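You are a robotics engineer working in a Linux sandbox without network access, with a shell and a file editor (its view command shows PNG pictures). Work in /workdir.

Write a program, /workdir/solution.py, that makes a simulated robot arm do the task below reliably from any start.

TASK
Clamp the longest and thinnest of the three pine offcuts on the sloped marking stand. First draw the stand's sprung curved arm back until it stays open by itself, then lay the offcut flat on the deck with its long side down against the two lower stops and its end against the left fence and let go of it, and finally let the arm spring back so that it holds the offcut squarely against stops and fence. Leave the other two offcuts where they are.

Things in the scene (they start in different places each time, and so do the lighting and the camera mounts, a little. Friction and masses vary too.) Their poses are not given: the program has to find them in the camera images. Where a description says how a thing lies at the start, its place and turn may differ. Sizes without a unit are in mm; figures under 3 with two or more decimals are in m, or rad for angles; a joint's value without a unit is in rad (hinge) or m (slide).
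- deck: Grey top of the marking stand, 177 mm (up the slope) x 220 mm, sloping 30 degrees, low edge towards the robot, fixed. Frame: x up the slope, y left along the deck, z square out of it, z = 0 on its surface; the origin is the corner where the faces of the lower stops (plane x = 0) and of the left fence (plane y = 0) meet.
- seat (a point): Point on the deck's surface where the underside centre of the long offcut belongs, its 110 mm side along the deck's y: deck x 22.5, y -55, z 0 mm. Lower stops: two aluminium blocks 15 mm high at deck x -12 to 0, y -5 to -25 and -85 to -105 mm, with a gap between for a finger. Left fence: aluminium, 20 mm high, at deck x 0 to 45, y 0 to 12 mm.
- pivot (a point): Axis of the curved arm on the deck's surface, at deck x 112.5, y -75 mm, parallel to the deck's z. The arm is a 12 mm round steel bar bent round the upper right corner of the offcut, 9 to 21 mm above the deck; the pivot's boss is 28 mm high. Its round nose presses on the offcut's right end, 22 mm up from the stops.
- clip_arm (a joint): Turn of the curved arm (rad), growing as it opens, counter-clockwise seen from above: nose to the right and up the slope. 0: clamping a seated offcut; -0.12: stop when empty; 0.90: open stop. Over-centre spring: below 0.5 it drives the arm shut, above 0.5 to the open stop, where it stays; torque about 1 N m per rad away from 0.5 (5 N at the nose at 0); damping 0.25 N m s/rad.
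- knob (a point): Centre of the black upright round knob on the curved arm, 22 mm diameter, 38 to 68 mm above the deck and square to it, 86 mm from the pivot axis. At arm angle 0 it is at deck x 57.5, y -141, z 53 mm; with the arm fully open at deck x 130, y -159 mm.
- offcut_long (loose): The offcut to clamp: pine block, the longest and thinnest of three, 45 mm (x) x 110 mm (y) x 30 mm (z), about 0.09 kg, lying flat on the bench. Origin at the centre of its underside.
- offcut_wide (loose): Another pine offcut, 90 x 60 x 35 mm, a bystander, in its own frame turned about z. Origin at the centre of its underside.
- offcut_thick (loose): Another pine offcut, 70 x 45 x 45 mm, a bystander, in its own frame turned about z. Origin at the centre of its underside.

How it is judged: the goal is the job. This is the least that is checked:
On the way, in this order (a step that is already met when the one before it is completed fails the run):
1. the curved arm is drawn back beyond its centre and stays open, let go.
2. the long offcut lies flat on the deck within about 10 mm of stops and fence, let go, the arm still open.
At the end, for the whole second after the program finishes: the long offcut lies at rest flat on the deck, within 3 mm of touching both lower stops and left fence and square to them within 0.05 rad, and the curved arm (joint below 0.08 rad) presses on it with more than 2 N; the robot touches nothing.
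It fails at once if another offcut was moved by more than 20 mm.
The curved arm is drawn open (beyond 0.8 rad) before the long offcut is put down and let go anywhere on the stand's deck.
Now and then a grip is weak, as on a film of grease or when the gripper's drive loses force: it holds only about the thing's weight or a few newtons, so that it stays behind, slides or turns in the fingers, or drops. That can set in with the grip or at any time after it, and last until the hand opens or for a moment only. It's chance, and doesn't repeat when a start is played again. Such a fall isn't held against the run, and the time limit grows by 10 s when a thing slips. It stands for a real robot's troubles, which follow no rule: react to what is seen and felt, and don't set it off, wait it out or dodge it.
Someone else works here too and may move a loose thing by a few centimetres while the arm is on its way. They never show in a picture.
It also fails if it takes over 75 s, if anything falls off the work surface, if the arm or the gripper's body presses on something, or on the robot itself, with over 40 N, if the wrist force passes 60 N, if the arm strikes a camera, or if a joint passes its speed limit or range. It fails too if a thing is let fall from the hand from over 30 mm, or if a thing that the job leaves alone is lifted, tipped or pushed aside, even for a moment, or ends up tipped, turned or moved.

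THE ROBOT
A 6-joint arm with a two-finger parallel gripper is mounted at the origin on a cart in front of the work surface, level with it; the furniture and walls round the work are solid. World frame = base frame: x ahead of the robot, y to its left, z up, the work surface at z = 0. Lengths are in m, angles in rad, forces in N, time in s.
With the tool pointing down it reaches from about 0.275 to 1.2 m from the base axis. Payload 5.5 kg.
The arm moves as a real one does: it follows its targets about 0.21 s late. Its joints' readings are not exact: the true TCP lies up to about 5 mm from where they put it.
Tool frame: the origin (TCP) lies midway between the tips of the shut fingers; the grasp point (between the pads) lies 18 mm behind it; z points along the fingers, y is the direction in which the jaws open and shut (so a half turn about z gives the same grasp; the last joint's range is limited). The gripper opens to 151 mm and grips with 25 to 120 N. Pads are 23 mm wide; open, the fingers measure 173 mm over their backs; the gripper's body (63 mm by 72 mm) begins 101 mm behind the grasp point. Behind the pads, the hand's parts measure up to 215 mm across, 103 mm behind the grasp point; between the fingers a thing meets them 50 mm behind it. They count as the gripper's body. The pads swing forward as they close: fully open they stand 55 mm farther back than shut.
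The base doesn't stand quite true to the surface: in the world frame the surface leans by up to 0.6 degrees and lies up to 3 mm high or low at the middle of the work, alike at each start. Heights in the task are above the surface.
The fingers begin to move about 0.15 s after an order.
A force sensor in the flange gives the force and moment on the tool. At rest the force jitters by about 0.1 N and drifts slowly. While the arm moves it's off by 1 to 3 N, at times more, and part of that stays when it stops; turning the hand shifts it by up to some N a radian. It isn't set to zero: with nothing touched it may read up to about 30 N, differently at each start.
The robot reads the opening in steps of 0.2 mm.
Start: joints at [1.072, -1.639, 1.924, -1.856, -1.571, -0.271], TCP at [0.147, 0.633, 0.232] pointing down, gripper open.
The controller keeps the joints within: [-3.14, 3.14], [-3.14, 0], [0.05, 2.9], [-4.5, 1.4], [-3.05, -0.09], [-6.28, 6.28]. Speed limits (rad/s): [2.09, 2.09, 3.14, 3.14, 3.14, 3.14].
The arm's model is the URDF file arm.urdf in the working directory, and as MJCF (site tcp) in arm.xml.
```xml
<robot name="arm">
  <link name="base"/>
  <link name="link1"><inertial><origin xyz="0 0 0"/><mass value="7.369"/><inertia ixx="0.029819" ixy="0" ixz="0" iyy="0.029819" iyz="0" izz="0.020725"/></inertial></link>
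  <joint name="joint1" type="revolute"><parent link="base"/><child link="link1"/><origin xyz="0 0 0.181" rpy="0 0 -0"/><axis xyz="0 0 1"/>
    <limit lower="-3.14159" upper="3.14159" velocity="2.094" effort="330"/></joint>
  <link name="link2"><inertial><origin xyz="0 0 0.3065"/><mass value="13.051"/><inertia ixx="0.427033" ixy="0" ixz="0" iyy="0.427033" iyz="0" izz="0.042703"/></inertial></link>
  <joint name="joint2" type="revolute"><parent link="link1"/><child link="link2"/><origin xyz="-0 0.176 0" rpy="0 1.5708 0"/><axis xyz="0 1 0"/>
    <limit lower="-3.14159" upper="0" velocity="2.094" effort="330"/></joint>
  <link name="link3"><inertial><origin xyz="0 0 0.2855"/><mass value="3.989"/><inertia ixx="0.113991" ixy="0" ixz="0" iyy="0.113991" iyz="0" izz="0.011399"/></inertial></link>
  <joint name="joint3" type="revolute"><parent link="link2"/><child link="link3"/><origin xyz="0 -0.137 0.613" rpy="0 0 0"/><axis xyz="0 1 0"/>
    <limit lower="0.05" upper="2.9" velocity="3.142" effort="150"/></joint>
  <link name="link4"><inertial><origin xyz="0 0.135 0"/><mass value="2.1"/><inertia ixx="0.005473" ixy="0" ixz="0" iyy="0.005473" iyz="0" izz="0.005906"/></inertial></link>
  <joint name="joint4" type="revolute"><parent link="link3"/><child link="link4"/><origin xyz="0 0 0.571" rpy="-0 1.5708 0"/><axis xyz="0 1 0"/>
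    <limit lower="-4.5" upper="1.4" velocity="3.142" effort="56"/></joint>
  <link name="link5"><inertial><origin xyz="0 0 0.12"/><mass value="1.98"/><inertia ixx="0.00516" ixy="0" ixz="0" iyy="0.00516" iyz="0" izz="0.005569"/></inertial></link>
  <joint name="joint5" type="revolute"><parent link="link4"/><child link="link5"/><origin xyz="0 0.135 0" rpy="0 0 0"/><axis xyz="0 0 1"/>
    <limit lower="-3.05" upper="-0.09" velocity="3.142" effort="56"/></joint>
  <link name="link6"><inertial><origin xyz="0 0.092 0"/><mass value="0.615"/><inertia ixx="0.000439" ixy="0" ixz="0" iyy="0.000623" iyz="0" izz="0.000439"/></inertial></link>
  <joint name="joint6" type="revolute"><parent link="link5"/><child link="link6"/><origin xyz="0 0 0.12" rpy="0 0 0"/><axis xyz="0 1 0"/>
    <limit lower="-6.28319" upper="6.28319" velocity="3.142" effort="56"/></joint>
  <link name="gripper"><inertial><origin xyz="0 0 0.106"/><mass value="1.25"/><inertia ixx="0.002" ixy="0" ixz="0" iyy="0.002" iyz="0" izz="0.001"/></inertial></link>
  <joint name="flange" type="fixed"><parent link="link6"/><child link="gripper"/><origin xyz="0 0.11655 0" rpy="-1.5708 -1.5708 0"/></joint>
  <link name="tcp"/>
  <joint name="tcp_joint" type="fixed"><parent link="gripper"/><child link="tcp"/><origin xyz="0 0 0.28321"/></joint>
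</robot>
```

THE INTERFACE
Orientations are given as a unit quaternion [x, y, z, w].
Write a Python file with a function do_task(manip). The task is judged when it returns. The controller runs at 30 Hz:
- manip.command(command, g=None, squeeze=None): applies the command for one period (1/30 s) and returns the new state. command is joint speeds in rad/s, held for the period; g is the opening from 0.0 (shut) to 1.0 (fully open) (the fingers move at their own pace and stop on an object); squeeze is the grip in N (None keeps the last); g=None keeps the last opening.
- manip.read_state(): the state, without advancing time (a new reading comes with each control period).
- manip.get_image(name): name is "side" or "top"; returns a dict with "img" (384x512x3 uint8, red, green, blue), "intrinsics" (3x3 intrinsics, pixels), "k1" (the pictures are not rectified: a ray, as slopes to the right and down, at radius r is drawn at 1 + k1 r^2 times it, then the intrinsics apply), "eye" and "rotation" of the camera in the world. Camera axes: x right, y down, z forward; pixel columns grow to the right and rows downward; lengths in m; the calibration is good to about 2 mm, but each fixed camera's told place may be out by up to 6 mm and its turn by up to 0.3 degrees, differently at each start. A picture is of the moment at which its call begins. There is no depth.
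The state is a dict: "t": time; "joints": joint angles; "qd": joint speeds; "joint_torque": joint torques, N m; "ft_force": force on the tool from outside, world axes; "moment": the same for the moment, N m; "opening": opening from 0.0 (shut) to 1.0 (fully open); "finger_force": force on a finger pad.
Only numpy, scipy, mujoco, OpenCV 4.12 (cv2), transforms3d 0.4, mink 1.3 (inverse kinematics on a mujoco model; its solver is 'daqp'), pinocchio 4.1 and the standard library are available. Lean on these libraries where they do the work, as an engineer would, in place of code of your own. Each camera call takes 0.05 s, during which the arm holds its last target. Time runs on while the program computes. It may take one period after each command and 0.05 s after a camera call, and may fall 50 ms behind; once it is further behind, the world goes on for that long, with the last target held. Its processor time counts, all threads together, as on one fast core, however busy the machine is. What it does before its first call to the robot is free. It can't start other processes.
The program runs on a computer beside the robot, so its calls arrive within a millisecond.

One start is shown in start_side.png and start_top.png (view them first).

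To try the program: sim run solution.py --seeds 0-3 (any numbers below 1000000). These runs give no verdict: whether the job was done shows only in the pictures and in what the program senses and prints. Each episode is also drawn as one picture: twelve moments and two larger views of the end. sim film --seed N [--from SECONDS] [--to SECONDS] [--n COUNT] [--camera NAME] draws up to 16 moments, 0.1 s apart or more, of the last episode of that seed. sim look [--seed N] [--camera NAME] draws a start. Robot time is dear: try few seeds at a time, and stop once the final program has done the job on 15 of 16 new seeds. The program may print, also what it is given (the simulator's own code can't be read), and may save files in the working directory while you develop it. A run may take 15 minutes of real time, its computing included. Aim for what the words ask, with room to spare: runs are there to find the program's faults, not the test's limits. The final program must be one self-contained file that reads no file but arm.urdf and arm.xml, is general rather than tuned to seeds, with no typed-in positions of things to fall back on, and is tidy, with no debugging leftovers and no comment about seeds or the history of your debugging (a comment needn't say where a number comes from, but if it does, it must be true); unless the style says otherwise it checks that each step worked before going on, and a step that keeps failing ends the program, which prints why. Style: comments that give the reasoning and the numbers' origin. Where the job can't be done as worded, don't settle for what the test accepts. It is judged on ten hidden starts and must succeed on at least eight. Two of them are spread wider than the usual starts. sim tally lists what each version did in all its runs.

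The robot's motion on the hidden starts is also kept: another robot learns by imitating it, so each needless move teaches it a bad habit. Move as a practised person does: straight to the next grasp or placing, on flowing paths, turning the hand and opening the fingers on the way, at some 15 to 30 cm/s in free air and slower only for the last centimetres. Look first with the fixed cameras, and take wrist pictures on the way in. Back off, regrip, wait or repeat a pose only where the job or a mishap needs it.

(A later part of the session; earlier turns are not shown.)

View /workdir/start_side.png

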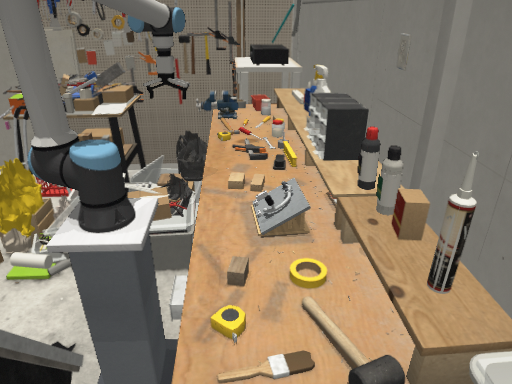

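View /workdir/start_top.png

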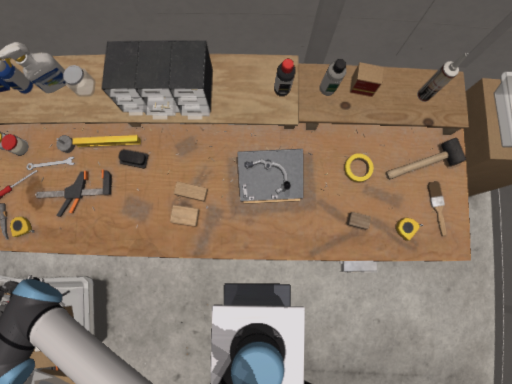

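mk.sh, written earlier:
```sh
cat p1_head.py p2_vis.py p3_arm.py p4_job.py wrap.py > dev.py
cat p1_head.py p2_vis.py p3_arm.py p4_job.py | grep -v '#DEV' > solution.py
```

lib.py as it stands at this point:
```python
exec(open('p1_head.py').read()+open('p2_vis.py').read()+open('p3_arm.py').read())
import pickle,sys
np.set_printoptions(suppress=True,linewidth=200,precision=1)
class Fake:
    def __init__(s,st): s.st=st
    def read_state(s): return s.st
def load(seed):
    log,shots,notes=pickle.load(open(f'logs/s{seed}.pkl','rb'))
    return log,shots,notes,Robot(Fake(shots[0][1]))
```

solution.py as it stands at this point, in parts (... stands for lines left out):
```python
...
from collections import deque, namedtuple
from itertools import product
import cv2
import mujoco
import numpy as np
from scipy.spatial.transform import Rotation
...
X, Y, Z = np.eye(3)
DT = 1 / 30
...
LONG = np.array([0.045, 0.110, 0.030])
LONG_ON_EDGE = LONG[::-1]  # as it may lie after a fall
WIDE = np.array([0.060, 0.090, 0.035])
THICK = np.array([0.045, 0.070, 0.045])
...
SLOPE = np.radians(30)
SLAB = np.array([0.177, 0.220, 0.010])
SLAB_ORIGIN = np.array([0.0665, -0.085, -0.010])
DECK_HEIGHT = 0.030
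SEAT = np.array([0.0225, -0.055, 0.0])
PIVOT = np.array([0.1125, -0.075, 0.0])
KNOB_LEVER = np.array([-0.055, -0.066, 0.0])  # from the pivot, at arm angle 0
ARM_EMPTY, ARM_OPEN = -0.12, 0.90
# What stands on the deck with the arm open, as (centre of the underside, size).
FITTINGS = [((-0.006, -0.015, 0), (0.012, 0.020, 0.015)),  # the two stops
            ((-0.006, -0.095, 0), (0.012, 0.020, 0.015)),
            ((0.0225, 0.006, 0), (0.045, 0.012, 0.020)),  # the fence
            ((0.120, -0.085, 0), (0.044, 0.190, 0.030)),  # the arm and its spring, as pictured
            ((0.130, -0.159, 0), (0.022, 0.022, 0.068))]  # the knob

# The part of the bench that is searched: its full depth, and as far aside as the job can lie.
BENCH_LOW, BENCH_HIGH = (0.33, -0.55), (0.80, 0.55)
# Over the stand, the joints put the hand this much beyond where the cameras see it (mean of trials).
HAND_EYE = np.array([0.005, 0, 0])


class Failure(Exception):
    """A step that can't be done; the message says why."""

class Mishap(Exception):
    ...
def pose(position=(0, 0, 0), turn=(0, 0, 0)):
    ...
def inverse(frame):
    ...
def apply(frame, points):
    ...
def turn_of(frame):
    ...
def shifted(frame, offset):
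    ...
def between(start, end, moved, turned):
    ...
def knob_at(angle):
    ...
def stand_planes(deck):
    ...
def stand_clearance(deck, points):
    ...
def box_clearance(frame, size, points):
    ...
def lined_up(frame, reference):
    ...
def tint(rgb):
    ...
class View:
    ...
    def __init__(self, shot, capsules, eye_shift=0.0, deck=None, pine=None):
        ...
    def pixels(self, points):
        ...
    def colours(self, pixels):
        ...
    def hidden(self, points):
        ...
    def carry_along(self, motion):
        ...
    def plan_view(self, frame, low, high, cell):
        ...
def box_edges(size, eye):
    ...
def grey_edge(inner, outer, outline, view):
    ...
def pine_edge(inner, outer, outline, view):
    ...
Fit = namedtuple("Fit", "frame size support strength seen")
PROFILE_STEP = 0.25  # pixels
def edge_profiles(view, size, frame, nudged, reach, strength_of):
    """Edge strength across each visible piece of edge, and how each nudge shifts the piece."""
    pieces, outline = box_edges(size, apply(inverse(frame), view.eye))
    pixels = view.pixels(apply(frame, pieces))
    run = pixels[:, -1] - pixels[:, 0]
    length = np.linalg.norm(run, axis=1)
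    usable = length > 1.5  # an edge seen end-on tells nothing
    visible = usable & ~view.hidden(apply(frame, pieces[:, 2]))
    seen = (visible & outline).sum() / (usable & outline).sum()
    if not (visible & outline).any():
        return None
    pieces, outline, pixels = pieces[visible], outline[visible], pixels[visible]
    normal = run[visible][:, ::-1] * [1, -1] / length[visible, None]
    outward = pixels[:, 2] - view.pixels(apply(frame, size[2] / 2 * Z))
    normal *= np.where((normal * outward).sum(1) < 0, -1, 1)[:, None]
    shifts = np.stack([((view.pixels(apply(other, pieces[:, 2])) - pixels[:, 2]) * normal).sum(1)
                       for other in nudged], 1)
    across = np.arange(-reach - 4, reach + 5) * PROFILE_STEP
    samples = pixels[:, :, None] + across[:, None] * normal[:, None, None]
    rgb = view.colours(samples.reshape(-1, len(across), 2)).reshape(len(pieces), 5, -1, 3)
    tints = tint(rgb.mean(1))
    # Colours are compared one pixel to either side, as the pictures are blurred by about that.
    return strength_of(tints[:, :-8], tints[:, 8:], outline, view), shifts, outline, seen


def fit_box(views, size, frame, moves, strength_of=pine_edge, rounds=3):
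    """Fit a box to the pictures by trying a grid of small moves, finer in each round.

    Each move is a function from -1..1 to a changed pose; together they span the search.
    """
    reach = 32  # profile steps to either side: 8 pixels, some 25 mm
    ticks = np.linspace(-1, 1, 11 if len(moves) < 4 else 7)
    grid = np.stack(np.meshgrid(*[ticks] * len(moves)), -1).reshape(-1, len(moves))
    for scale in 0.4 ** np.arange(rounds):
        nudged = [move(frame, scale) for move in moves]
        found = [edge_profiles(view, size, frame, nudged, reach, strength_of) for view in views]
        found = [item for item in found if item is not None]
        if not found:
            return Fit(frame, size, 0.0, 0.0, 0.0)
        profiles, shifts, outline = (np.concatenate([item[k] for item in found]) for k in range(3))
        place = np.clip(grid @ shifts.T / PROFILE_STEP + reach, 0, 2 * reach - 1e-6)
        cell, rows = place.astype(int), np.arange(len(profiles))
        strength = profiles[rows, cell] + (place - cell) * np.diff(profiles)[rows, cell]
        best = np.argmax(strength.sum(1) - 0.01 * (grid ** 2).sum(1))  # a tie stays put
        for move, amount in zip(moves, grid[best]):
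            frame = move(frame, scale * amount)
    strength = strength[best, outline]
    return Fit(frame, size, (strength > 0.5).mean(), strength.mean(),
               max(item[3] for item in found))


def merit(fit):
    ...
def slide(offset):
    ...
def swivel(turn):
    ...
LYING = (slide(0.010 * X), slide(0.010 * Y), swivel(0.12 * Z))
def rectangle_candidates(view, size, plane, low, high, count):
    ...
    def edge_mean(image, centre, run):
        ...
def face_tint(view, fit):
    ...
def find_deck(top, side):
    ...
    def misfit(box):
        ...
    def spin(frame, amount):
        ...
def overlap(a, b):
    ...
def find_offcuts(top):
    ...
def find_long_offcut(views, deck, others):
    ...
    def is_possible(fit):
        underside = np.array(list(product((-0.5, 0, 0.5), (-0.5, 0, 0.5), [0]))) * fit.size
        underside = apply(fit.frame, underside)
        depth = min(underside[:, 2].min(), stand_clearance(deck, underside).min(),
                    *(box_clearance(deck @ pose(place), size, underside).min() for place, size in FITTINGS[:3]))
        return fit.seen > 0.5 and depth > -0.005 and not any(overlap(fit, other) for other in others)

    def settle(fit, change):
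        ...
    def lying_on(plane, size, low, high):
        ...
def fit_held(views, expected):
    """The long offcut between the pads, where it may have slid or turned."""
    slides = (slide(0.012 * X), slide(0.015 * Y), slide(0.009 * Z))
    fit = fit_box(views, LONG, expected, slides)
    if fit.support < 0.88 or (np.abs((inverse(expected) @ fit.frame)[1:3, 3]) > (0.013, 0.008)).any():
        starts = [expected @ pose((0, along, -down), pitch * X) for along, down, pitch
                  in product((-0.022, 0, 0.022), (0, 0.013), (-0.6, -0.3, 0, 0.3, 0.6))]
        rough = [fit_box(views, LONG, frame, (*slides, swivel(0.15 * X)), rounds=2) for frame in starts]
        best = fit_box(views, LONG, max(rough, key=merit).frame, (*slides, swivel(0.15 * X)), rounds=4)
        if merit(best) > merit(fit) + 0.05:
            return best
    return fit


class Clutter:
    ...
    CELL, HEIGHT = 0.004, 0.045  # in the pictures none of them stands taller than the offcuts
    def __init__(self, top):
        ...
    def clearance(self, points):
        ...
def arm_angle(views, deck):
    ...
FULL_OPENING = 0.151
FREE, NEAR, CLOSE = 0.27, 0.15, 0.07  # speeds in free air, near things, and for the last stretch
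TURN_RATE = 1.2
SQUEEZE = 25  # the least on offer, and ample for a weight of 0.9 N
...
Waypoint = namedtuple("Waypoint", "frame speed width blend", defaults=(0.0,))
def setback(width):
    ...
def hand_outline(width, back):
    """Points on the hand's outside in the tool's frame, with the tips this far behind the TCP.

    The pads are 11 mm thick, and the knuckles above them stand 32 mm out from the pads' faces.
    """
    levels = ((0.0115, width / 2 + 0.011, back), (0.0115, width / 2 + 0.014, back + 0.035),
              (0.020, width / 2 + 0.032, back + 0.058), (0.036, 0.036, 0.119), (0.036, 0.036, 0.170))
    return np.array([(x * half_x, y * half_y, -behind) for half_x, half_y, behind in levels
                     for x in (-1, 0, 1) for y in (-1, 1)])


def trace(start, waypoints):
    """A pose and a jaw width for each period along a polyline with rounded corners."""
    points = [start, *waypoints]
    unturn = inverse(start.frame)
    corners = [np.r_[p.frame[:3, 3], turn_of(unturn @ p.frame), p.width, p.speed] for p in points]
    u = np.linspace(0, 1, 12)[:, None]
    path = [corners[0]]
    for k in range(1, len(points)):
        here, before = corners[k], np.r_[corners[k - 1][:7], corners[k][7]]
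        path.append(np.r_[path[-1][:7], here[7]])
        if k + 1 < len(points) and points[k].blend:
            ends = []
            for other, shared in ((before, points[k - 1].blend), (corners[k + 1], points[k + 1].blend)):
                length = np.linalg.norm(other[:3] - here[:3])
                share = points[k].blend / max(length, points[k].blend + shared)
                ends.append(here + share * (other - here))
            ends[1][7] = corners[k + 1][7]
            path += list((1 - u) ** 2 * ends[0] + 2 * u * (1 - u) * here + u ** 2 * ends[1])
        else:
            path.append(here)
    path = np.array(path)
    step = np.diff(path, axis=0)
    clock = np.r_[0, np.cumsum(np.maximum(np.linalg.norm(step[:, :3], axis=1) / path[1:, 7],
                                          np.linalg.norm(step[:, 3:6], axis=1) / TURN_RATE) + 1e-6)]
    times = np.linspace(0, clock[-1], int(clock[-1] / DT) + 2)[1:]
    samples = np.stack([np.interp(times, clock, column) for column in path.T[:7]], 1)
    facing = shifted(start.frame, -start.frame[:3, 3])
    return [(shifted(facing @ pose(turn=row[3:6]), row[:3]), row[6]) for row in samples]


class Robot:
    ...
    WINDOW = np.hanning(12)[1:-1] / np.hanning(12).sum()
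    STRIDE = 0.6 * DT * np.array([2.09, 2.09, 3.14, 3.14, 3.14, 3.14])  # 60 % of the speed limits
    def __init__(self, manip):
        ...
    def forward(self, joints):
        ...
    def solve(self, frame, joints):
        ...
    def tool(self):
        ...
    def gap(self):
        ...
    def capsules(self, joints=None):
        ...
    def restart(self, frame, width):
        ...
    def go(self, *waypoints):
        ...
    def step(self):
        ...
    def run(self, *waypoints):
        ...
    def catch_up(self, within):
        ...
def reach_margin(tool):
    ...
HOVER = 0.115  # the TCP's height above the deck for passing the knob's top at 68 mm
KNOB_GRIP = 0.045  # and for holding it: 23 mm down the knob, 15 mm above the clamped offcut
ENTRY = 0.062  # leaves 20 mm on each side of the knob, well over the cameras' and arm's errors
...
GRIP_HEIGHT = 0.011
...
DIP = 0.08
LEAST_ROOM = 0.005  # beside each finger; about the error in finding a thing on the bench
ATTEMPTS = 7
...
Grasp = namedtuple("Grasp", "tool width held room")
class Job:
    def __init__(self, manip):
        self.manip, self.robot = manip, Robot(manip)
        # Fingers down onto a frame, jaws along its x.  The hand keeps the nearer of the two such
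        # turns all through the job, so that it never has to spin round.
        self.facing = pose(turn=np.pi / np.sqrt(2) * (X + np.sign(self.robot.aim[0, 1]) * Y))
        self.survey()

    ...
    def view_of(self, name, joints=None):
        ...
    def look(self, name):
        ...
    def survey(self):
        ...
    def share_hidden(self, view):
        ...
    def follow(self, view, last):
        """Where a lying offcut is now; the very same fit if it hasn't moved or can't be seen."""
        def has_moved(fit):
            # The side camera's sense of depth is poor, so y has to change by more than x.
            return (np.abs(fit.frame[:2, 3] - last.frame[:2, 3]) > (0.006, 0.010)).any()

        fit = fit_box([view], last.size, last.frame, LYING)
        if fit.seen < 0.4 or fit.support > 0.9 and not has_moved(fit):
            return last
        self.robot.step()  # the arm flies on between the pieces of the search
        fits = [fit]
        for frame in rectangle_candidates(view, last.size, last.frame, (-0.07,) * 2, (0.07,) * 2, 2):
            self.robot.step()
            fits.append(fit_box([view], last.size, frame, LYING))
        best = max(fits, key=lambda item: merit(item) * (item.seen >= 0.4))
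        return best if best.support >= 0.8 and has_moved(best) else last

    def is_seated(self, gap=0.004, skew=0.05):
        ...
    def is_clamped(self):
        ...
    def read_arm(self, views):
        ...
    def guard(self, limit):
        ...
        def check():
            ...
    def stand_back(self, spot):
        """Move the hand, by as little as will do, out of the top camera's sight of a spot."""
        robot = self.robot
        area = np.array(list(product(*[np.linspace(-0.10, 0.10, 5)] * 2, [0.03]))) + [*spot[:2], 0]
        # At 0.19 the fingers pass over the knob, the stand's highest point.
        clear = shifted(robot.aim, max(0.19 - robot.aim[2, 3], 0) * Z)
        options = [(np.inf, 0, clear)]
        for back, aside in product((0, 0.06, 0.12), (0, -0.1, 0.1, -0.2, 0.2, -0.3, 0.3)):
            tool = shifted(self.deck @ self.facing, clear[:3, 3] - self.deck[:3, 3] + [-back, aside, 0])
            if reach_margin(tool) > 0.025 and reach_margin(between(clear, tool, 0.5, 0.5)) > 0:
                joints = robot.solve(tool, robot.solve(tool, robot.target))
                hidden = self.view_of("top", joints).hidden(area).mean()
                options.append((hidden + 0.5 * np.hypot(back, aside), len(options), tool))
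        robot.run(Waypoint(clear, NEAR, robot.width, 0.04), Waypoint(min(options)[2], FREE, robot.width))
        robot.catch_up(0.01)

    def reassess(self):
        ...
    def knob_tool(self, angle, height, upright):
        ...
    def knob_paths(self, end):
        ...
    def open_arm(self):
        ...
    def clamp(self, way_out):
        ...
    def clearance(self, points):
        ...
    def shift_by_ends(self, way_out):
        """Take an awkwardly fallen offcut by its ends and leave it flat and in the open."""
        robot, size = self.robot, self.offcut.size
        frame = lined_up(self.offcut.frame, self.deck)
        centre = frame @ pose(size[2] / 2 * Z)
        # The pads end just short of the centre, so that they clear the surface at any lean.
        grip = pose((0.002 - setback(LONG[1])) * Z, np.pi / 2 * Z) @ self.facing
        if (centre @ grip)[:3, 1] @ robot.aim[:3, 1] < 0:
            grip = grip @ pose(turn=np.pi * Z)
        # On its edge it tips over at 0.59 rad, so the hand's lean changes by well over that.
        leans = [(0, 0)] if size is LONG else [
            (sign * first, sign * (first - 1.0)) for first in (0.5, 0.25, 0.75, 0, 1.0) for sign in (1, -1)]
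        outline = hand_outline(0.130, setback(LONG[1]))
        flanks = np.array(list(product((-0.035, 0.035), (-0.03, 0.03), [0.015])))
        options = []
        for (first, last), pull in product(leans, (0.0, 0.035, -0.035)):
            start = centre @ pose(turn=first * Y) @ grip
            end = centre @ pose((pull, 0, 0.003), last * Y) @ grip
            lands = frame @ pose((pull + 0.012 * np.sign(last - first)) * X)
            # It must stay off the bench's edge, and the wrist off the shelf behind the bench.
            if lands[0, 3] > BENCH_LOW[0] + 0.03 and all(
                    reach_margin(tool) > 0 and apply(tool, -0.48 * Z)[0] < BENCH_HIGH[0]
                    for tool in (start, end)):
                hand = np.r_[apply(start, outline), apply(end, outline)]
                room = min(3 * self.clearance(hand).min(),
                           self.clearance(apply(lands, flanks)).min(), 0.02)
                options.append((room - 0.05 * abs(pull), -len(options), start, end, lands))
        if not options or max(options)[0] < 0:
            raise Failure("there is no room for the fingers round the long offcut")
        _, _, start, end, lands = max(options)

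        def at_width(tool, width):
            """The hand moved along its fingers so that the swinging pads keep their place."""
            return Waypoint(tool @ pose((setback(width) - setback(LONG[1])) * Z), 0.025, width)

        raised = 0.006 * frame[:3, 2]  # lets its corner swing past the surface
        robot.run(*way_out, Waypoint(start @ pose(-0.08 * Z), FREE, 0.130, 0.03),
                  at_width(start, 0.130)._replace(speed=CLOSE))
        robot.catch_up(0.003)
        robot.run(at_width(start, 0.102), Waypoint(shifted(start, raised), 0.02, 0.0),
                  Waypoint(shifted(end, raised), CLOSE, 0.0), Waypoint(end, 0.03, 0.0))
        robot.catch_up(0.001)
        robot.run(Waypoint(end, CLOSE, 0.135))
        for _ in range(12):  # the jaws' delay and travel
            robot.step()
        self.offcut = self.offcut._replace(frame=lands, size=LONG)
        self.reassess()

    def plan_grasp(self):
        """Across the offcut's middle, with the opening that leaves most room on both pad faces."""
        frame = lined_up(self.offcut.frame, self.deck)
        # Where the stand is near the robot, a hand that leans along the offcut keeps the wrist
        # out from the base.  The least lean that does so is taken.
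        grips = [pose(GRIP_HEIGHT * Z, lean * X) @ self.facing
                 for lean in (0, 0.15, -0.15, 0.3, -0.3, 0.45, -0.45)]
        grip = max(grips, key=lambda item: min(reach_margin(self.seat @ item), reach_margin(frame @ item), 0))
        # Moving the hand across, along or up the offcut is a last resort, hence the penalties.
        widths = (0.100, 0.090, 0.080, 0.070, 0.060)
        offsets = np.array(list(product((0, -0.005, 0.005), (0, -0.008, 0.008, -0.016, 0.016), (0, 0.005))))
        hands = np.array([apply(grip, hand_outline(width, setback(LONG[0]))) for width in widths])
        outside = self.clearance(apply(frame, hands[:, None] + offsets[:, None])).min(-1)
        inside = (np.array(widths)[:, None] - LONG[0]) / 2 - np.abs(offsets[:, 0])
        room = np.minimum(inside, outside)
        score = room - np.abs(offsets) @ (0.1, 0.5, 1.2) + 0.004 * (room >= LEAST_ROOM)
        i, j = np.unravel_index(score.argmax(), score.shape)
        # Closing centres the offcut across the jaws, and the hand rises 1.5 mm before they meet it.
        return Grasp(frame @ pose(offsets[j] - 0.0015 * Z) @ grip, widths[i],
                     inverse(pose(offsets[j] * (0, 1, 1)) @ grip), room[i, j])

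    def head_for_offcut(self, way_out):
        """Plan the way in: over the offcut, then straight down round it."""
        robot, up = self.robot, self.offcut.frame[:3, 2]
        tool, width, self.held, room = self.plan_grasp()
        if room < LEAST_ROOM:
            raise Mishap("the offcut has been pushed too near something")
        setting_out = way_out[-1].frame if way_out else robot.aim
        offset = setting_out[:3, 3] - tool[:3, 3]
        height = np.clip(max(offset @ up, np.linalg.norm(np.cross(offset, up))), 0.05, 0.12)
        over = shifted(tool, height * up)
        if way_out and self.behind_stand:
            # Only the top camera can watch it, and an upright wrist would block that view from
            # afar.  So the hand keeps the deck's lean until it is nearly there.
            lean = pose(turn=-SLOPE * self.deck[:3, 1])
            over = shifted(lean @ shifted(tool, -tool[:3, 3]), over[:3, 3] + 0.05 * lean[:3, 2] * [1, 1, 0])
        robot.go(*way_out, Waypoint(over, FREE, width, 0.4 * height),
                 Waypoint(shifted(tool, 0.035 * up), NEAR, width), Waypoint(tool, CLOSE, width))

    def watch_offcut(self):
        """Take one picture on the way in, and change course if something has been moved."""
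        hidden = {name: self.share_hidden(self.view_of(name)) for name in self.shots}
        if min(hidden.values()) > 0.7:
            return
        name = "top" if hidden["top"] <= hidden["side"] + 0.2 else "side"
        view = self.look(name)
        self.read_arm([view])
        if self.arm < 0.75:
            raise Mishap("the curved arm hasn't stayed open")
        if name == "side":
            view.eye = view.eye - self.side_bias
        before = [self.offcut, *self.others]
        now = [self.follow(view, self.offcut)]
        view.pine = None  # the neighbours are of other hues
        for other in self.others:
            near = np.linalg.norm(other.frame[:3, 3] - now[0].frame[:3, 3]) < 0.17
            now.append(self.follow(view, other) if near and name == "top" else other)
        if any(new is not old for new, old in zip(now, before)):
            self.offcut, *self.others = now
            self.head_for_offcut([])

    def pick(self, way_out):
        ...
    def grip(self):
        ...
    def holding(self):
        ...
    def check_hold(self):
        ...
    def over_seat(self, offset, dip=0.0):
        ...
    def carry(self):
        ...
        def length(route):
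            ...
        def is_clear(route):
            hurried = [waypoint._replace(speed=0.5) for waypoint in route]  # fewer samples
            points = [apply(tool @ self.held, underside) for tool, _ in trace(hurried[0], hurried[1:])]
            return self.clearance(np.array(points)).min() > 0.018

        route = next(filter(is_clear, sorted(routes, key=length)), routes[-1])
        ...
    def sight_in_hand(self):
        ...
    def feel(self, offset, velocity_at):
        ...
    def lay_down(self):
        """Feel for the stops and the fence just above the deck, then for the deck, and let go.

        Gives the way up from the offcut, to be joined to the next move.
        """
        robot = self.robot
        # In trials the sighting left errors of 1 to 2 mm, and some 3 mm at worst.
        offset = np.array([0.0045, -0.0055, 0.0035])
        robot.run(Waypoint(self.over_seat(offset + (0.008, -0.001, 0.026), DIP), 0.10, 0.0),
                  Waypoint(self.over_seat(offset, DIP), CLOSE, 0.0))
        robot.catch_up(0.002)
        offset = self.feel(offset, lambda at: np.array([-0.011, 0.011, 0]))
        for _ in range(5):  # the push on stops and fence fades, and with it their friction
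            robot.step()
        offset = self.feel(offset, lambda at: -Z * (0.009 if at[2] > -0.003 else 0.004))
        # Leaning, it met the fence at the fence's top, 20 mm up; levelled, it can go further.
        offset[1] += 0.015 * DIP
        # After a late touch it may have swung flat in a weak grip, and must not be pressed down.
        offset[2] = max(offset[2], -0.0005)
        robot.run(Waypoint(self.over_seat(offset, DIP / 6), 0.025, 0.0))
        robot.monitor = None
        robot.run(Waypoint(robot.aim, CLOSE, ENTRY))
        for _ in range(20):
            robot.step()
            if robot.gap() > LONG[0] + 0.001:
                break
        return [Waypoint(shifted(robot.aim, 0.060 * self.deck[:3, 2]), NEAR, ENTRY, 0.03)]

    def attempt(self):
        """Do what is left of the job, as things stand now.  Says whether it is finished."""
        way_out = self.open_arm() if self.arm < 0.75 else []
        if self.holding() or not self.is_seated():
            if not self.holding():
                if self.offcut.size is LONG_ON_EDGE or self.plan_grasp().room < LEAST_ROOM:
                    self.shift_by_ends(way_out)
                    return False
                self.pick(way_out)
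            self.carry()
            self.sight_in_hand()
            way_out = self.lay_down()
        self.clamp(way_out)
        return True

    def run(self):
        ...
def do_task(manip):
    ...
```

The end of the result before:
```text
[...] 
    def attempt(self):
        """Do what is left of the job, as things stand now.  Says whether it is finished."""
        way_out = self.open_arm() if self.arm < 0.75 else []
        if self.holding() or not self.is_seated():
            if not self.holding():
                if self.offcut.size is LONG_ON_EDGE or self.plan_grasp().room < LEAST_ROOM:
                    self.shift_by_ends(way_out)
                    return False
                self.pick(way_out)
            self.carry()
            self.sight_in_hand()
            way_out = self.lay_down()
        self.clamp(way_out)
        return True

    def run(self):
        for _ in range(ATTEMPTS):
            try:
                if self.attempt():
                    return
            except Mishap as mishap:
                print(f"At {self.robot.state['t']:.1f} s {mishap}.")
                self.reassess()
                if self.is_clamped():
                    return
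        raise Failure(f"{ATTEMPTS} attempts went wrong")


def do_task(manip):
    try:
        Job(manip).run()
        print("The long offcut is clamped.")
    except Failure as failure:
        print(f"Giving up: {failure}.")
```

```bash
cd /workdir && python3 - <<'P'
def sub(f, pairs):
    t=open(f).read()
    for a,b in pairs:
        assert t.count(a)==1,(f,a,t.count(a))
        t=t.replace(a,b)
    open(f,'w').write(t)
sub('p1_head.py',[
("# Over the stand, the joints put the hand this much beyond where the cameras see it (mean of trials).",
 "# At the stand, the joints put the hand this far beyond where the cameras see it (mean of trials)."),
("ARM_EMPTY, ARM_OPEN = -0.12, 0.90\n","ARM_EMPTY, ARM_OPEN = -0.12, 0.90\nARM_DRAWN = 0.75  # seen beyond this, well past the centre at 0.5, the arm is bound for its stop\n"),
])
sub('p2_vis.py',[
("""        depth = min(underside[:, 2].min(), stand_clearance(deck, underside).min(),
                    *(box_clearance(deck @ pose(place), size, underside).min() for place, size in FITTINGS[:3]))
        return fit.seen > 0.5 and depth > -0.005 and not any(overlap(fit, other) for other in others)
""","""        gaps = [box_clearance(deck @ pose(place), size, underside) for place, size in FITTINGS[:3]]
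        gaps += [underside[:, 2], stand_clearance(deck, underside)]
        return (fit.seen > 0.5 and np.min(gaps) > -0.005
                and not any(overlap(fit, other) for other in others))
"""),
("""    if fit.support < 0.88 or (np.abs((inverse(expected) @ fit.frame)[1:3, 3]) > (0.013, 0.008)).any():
""","""    slid = np.abs((inverse(expected) @ fit.frame)[1:3, 3])
    if fit.support < 0.88 or (slid > (0.013, 0.008)).any():  # poor, or at the search's edge
        moves = (*slides, swivel(0.15 * X))
"""),
("""        rough = [fit_box(views, LONG, frame, (*slides, swivel(0.15 * X)), rounds=2) for frame in starts]
        best = fit_box(views, LONG, max(rough, key=merit).frame, (*slides, swivel(0.15 * X)), rounds=4)
""","""        rough = [fit_box(views, LONG, frame, moves, rounds=2) for frame in starts]
        best = fit_box(views, LONG, max(rough, key=merit).frame, moves, rounds=4)
"""),
("Each move is a function from -1..1 to a changed pose; together they span the search.",
 "Each move changes a pose by an amount from -1 to 1; together they span the search."),
("# Colours are compared one pixel to either side, as the pictures are blurred by about that.",
 "# Colours are compared one pixel to either side, since an edge smears the pixel it lies in."),
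])
sub('p3_arm.py',[
("""            for other, shared in ((before, points[k - 1].blend), (corners[k + 1], points[k + 1].blend)):
""","""            for other, neighbour in ((before, points[k - 1]), (corners[k + 1], points[k + 1])):
"""),
("points[k].blend + shared)","points[k].blend + neighbour.blend)"),
("""              (0.020, width / 2 + 0.032, back + 0.058), (0.036, 0.036, 0.119), (0.036, 0.036, 0.170))
""","""              (0.020, width / 2 + 0.032, back + 0.058),
              (0.036, 0.036, 0.119), (0.036, 0.036, 0.170))
"""),
("""    clock = np.r_[0, np.cumsum(np.maximum(np.linalg.norm(step[:, :3], axis=1) / path[1:, 7],
                                          np.linalg.norm(step[:, 3:6], axis=1) / TURN_RATE) + 1e-6)]
""","""    durations = np.maximum(np.linalg.norm(step[:, :3], axis=1) / path[1:, 7],
                           np.linalg.norm(step[:, 3:6], axis=1) / TURN_RATE)
    clock = np.r_[0, np.cumsum(durations + 1e-6)]
"""),
])
sub('p4_job.py',[
("""        for frame in rectangle_candidates(view, last.size, last.frame, (-0.07,) * 2, (0.07,) * 2, 2):
""","""        reach = np.array([0.07, 0.07])  # a move of a few centimetres, with room to spare
        for frame in rectangle_candidates(view, last.size, last.frame, -reach, reach, 2):
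"""),
("""            tool = shifted(self.deck @ self.facing, clear[:3, 3] - self.deck[:3, 3] + [-back, aside, 0])
""","""            tool = self.deck @ self.facing
            tool[:3, 3] = clear[:3, 3] + [-back, aside, 0]
"""),
("""        robot.run(Waypoint(clear, NEAR, robot.width, 0.04), Waypoint(min(options)[2], FREE, robot.width))
""","""        robot.run(Waypoint(clear, NEAR, robot.width, 0.04),
                  Waypoint(min(options)[2], FREE, robot.width))
"""),
("""        leans = [(0, 0)] if size is LONG else [
            (sign * first, sign * (first - 1.0)) for first in (0.5, 0.25, 0.75, 0, 1.0) for sign in (1, -1)]
""","""        leans = [(0, 0)] if size is LONG else [
            (sign * first, sign * (first - 1.0))
            for first in (0.5, 0.25, 0.75, 0, 1.0) for sign in (1, -1)]
"""),
("""        grip = max(grips, key=lambda item: min(reach_margin(self.seat @ item), reach_margin(frame @ item), 0))
""","""        grip = max(grips, key=lambda item: min(reach_margin(self.seat @ item),
                                               reach_margin(frame @ item), 0))
"""),
("""        offsets = np.array(list(product((0, -0.005, 0.005), (0, -0.008, 0.008, -0.016, 0.016), (0, 0.005))))
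""","""        offsets = np.array(list(product((0, -0.005, 0.005), (0, -0.008, 0.008, -0.016, 0.016),
                                        (0, 0.005))))
"""),
("# Closing centres the offcut across the jaws, and the hand rises 1.5 mm before they meet it.",
 "# Closing centres the offcut across the jaws; the hand rises 1.5 mm before they meet it."),
("""            over = shifted(lean @ shifted(tool, -tool[:3, 3]), over[:3, 3] + 0.05 * lean[:3, 2] * [1, 1, 0])
""","""            over = shifted(lean @ shifted(tool, -tool[:3, 3]),
                           over[:3, 3] + 0.05 * lean[:3, 2] * [1, 1, 0])
"""),
("""            points = [apply(tool @ self.held, underside) for tool, _ in trace(hurried[0], hurried[1:])]
            return self.clearance(np.array(points)).min() > 0.018
""","""            points = [apply(tool @ self.held, underside)
                      for tool, _ in trace(hurried[0], hurried[1:])]
            return self.clearance(np.array(points)).min() > 0.018
"""),
("if self.arm < 0.75:","if self.arm < ARM_DRAWN:"),
("if self.arm < 0.75 else","if self.arm < ARM_DRAWN else"),
("and some 3 mm at worst","and some 4 mm at worst"),
("""        self.facing = pose(turn=np.pi / np.sqrt(2) * (X + np.sign(self.robot.aim[0, 1]) * Y))
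""","""        self.facing = pose(turn=np.pi / np.sqrt(2) * (X + np.sign(self.robot.aim[0, 1]) * Y))
        self.held = None  # the offcut's pose in the tool's frame, once a grasp is planned
"""),
])
P
sh mk.sh; awk 'length>100{print FILENAME": "FNR": "$0}' solution.py; grep -n "NOTE\|#DEV\|seed" solution.py; python3 -m pyflakes solution.py; python3 -c "import solution"; wc -l solution.py; sim tally | tail -20
```

```text
1232 solution.py
versions 1-4: 26 runs
version 5, dev.py: 8 runs, on seeds 4-11; peak wrist force 71 N, highest fall 1 mm, largest shift of a thing to be left alone 0 mm
version 6, dev.py: 8 runs, on seeds 4-5,8,11-15; peak wrist force 39 N, highest fall 0 mm, largest shift of a thing to be left alone 0 mm
version 7, dev.py: 6 runs, on seeds 14-19; peak wrist force 16 N, highest fall 0 mm, largest shift of a thing to be left alone 0 mm
version 8, devd.py: 8 runs, on seeds 20-27; peak wrist force 76 N, highest fall 40 mm, largest shift of a thing to be left alone 0 mm
version 9, devd.py: 2 runs, on seeds 21,27; peak wrist force 39 N, highest fall 16 mm, largest shift of a thing to be left alone 0 mm
version 10, devd.py: 5 runs, on seeds 28-32; peak wrist force 46 N, highest fall 713 mm, largest shift of a thing to be left alone 0 mm
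version 11, devd.py: 2 runs, on seeds 29-30; peak wrist force 53 N, highest fall 23 mm, largest shift of a thing to be left alone 0 mm
version 12, devd.py: 4 runs, on seeds 33-36; peak wrist force 18 N, highest fall 38 mm, largest shift of a thing to be left alone 0 mm
version 13, dev.py: 3 runs, on seeds 7,16,34; peak wrist force 19 N, highest fall 0 mm, largest shift of a thing to be left alone 0 mm
version 14, devd.py: 2 runs, on seeds 29-30; peak wrist force 82 N, highest fall 19 mm, largest shift of a thing to be left alone 0 mm
version 15, devd.py: 1 runs, on seeds 30; peak wrist force 15 N, highest fall 14 mm, largest shift of a thing to be left alone 0 mm
version 16, devd.py: 6 runs, on seeds 30,37-41; peak wrist force 15 N, highest fall 24 mm, largest shift of a thing to be left alone 0 mm
The program as it stands hasn't run.
```

```bash
cd /workdir && wc -l p?_*.py; sim run solution.py --seeds 100-107
```

```text
  123 p1_head.py
  389 p2_vis.py
  181 p3_arm.py
  552 p4_job.py
 1245 total
seed 100: ran (30.47 s, 0.61 s of it while the program computed)
  peaks (forces smoothed over 0.04 s; joint_speed as a share of its limit): {'wrist_N': 21.86, 'joint_speed': 0.4}
  printed:
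    At 15.5 s the offcut doesn't lie in the corner.
    The long offcut is clamped.
seed 101: ran (18.22 s, 0.28 s of it while the program computed)
  peaks (forces smoothed over 0.04 s; joint_speed as a share of its limit): {'wrist_N': 14.72, 'joint_speed': 0.38}
  printed:
    The long offcut is clamped.
seed 102: ran (26.42 s, 0.3 s of it while the program computed)
  peaks (forces smoothed over 0.04 s; joint_speed as a share of its limit): {'wrist_N': 14.48, 'joint_speed': 0.4}; upsets: ['offcut_long was moved 26 mm at 6.6 s']
  printed:
    At 6.7 s the offcut has been pushed too near something.
    The long offcut is clamped.
seed 103: ran (20.29 s, 0.29 s of it while the program computed)
  peaks (forces smoothed over 0.04 s; joint_speed as a share of its limit): {'wrist_N': 16.69, 'joint_speed': 0.49}; upsets: ['offcut_long was moved 18 mm at 1.6 s']
  printed:
    The long offcut is clamped.
seed 104: stopped at 12.72 s: the force at the wrist passed 60 N (12.72 s, 0.12 s of it while the program computed)
  peaks (forces smoothed over 0.04 s; joint_speed as a share of its limit): {'wrist_N': 60.55, 'joint_speed': 0.36}
seed 105: ran (17.22 s, 0.12 s of it while the program computed)
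  peaks (forces smoothed over 0.04 s; joint_speed as a share of its limit): {'wrist_N': 15.43, 'joint_speed': 0.5}; upsets: ['offcut_long was moved 29 mm at 3.8 s']
  printed:
    The long offcut is clamped.
seed 106: ran (18.8 s, 0.17 s of it while the program computed)
  peaks (forces smoothed over 0.04 s; joint_speed as a share of its limit): {'wrist_N': 13.99, 'joint_speed': 0.43}
  printed:
    The long offcut is clamped.
seed 107: ran (18.13 s, 0.17 s of it while the program computed)
  peaks (forces smoothed over 0.04 s; joint_speed as a share of its limit): {'wrist_N': 14.05, 'joint_speed': 0.36}
  printed:
    The long offcut is clamped.
seed 100 drawn, picture: /workdir/pics/film_89_100.png
seed 101 drawn, picture: /workdir/pics/film_89_101.png
seed 102 drawn, picture: /workdir/pics/film_89_102.png
seed 103 drawn, picture: /workdir/pics/film_89_103.png
seed 104 drawn, picture: /workdir/pics/film_89_104.png
seed 105 drawn, picture: /workdir/pics/film_89_105.png
seed 106 drawn, picture: /workdir/pics/film_89_106.png
seed 107 drawn, picture: /workdir/pics/film_89_107.png
8 run
```

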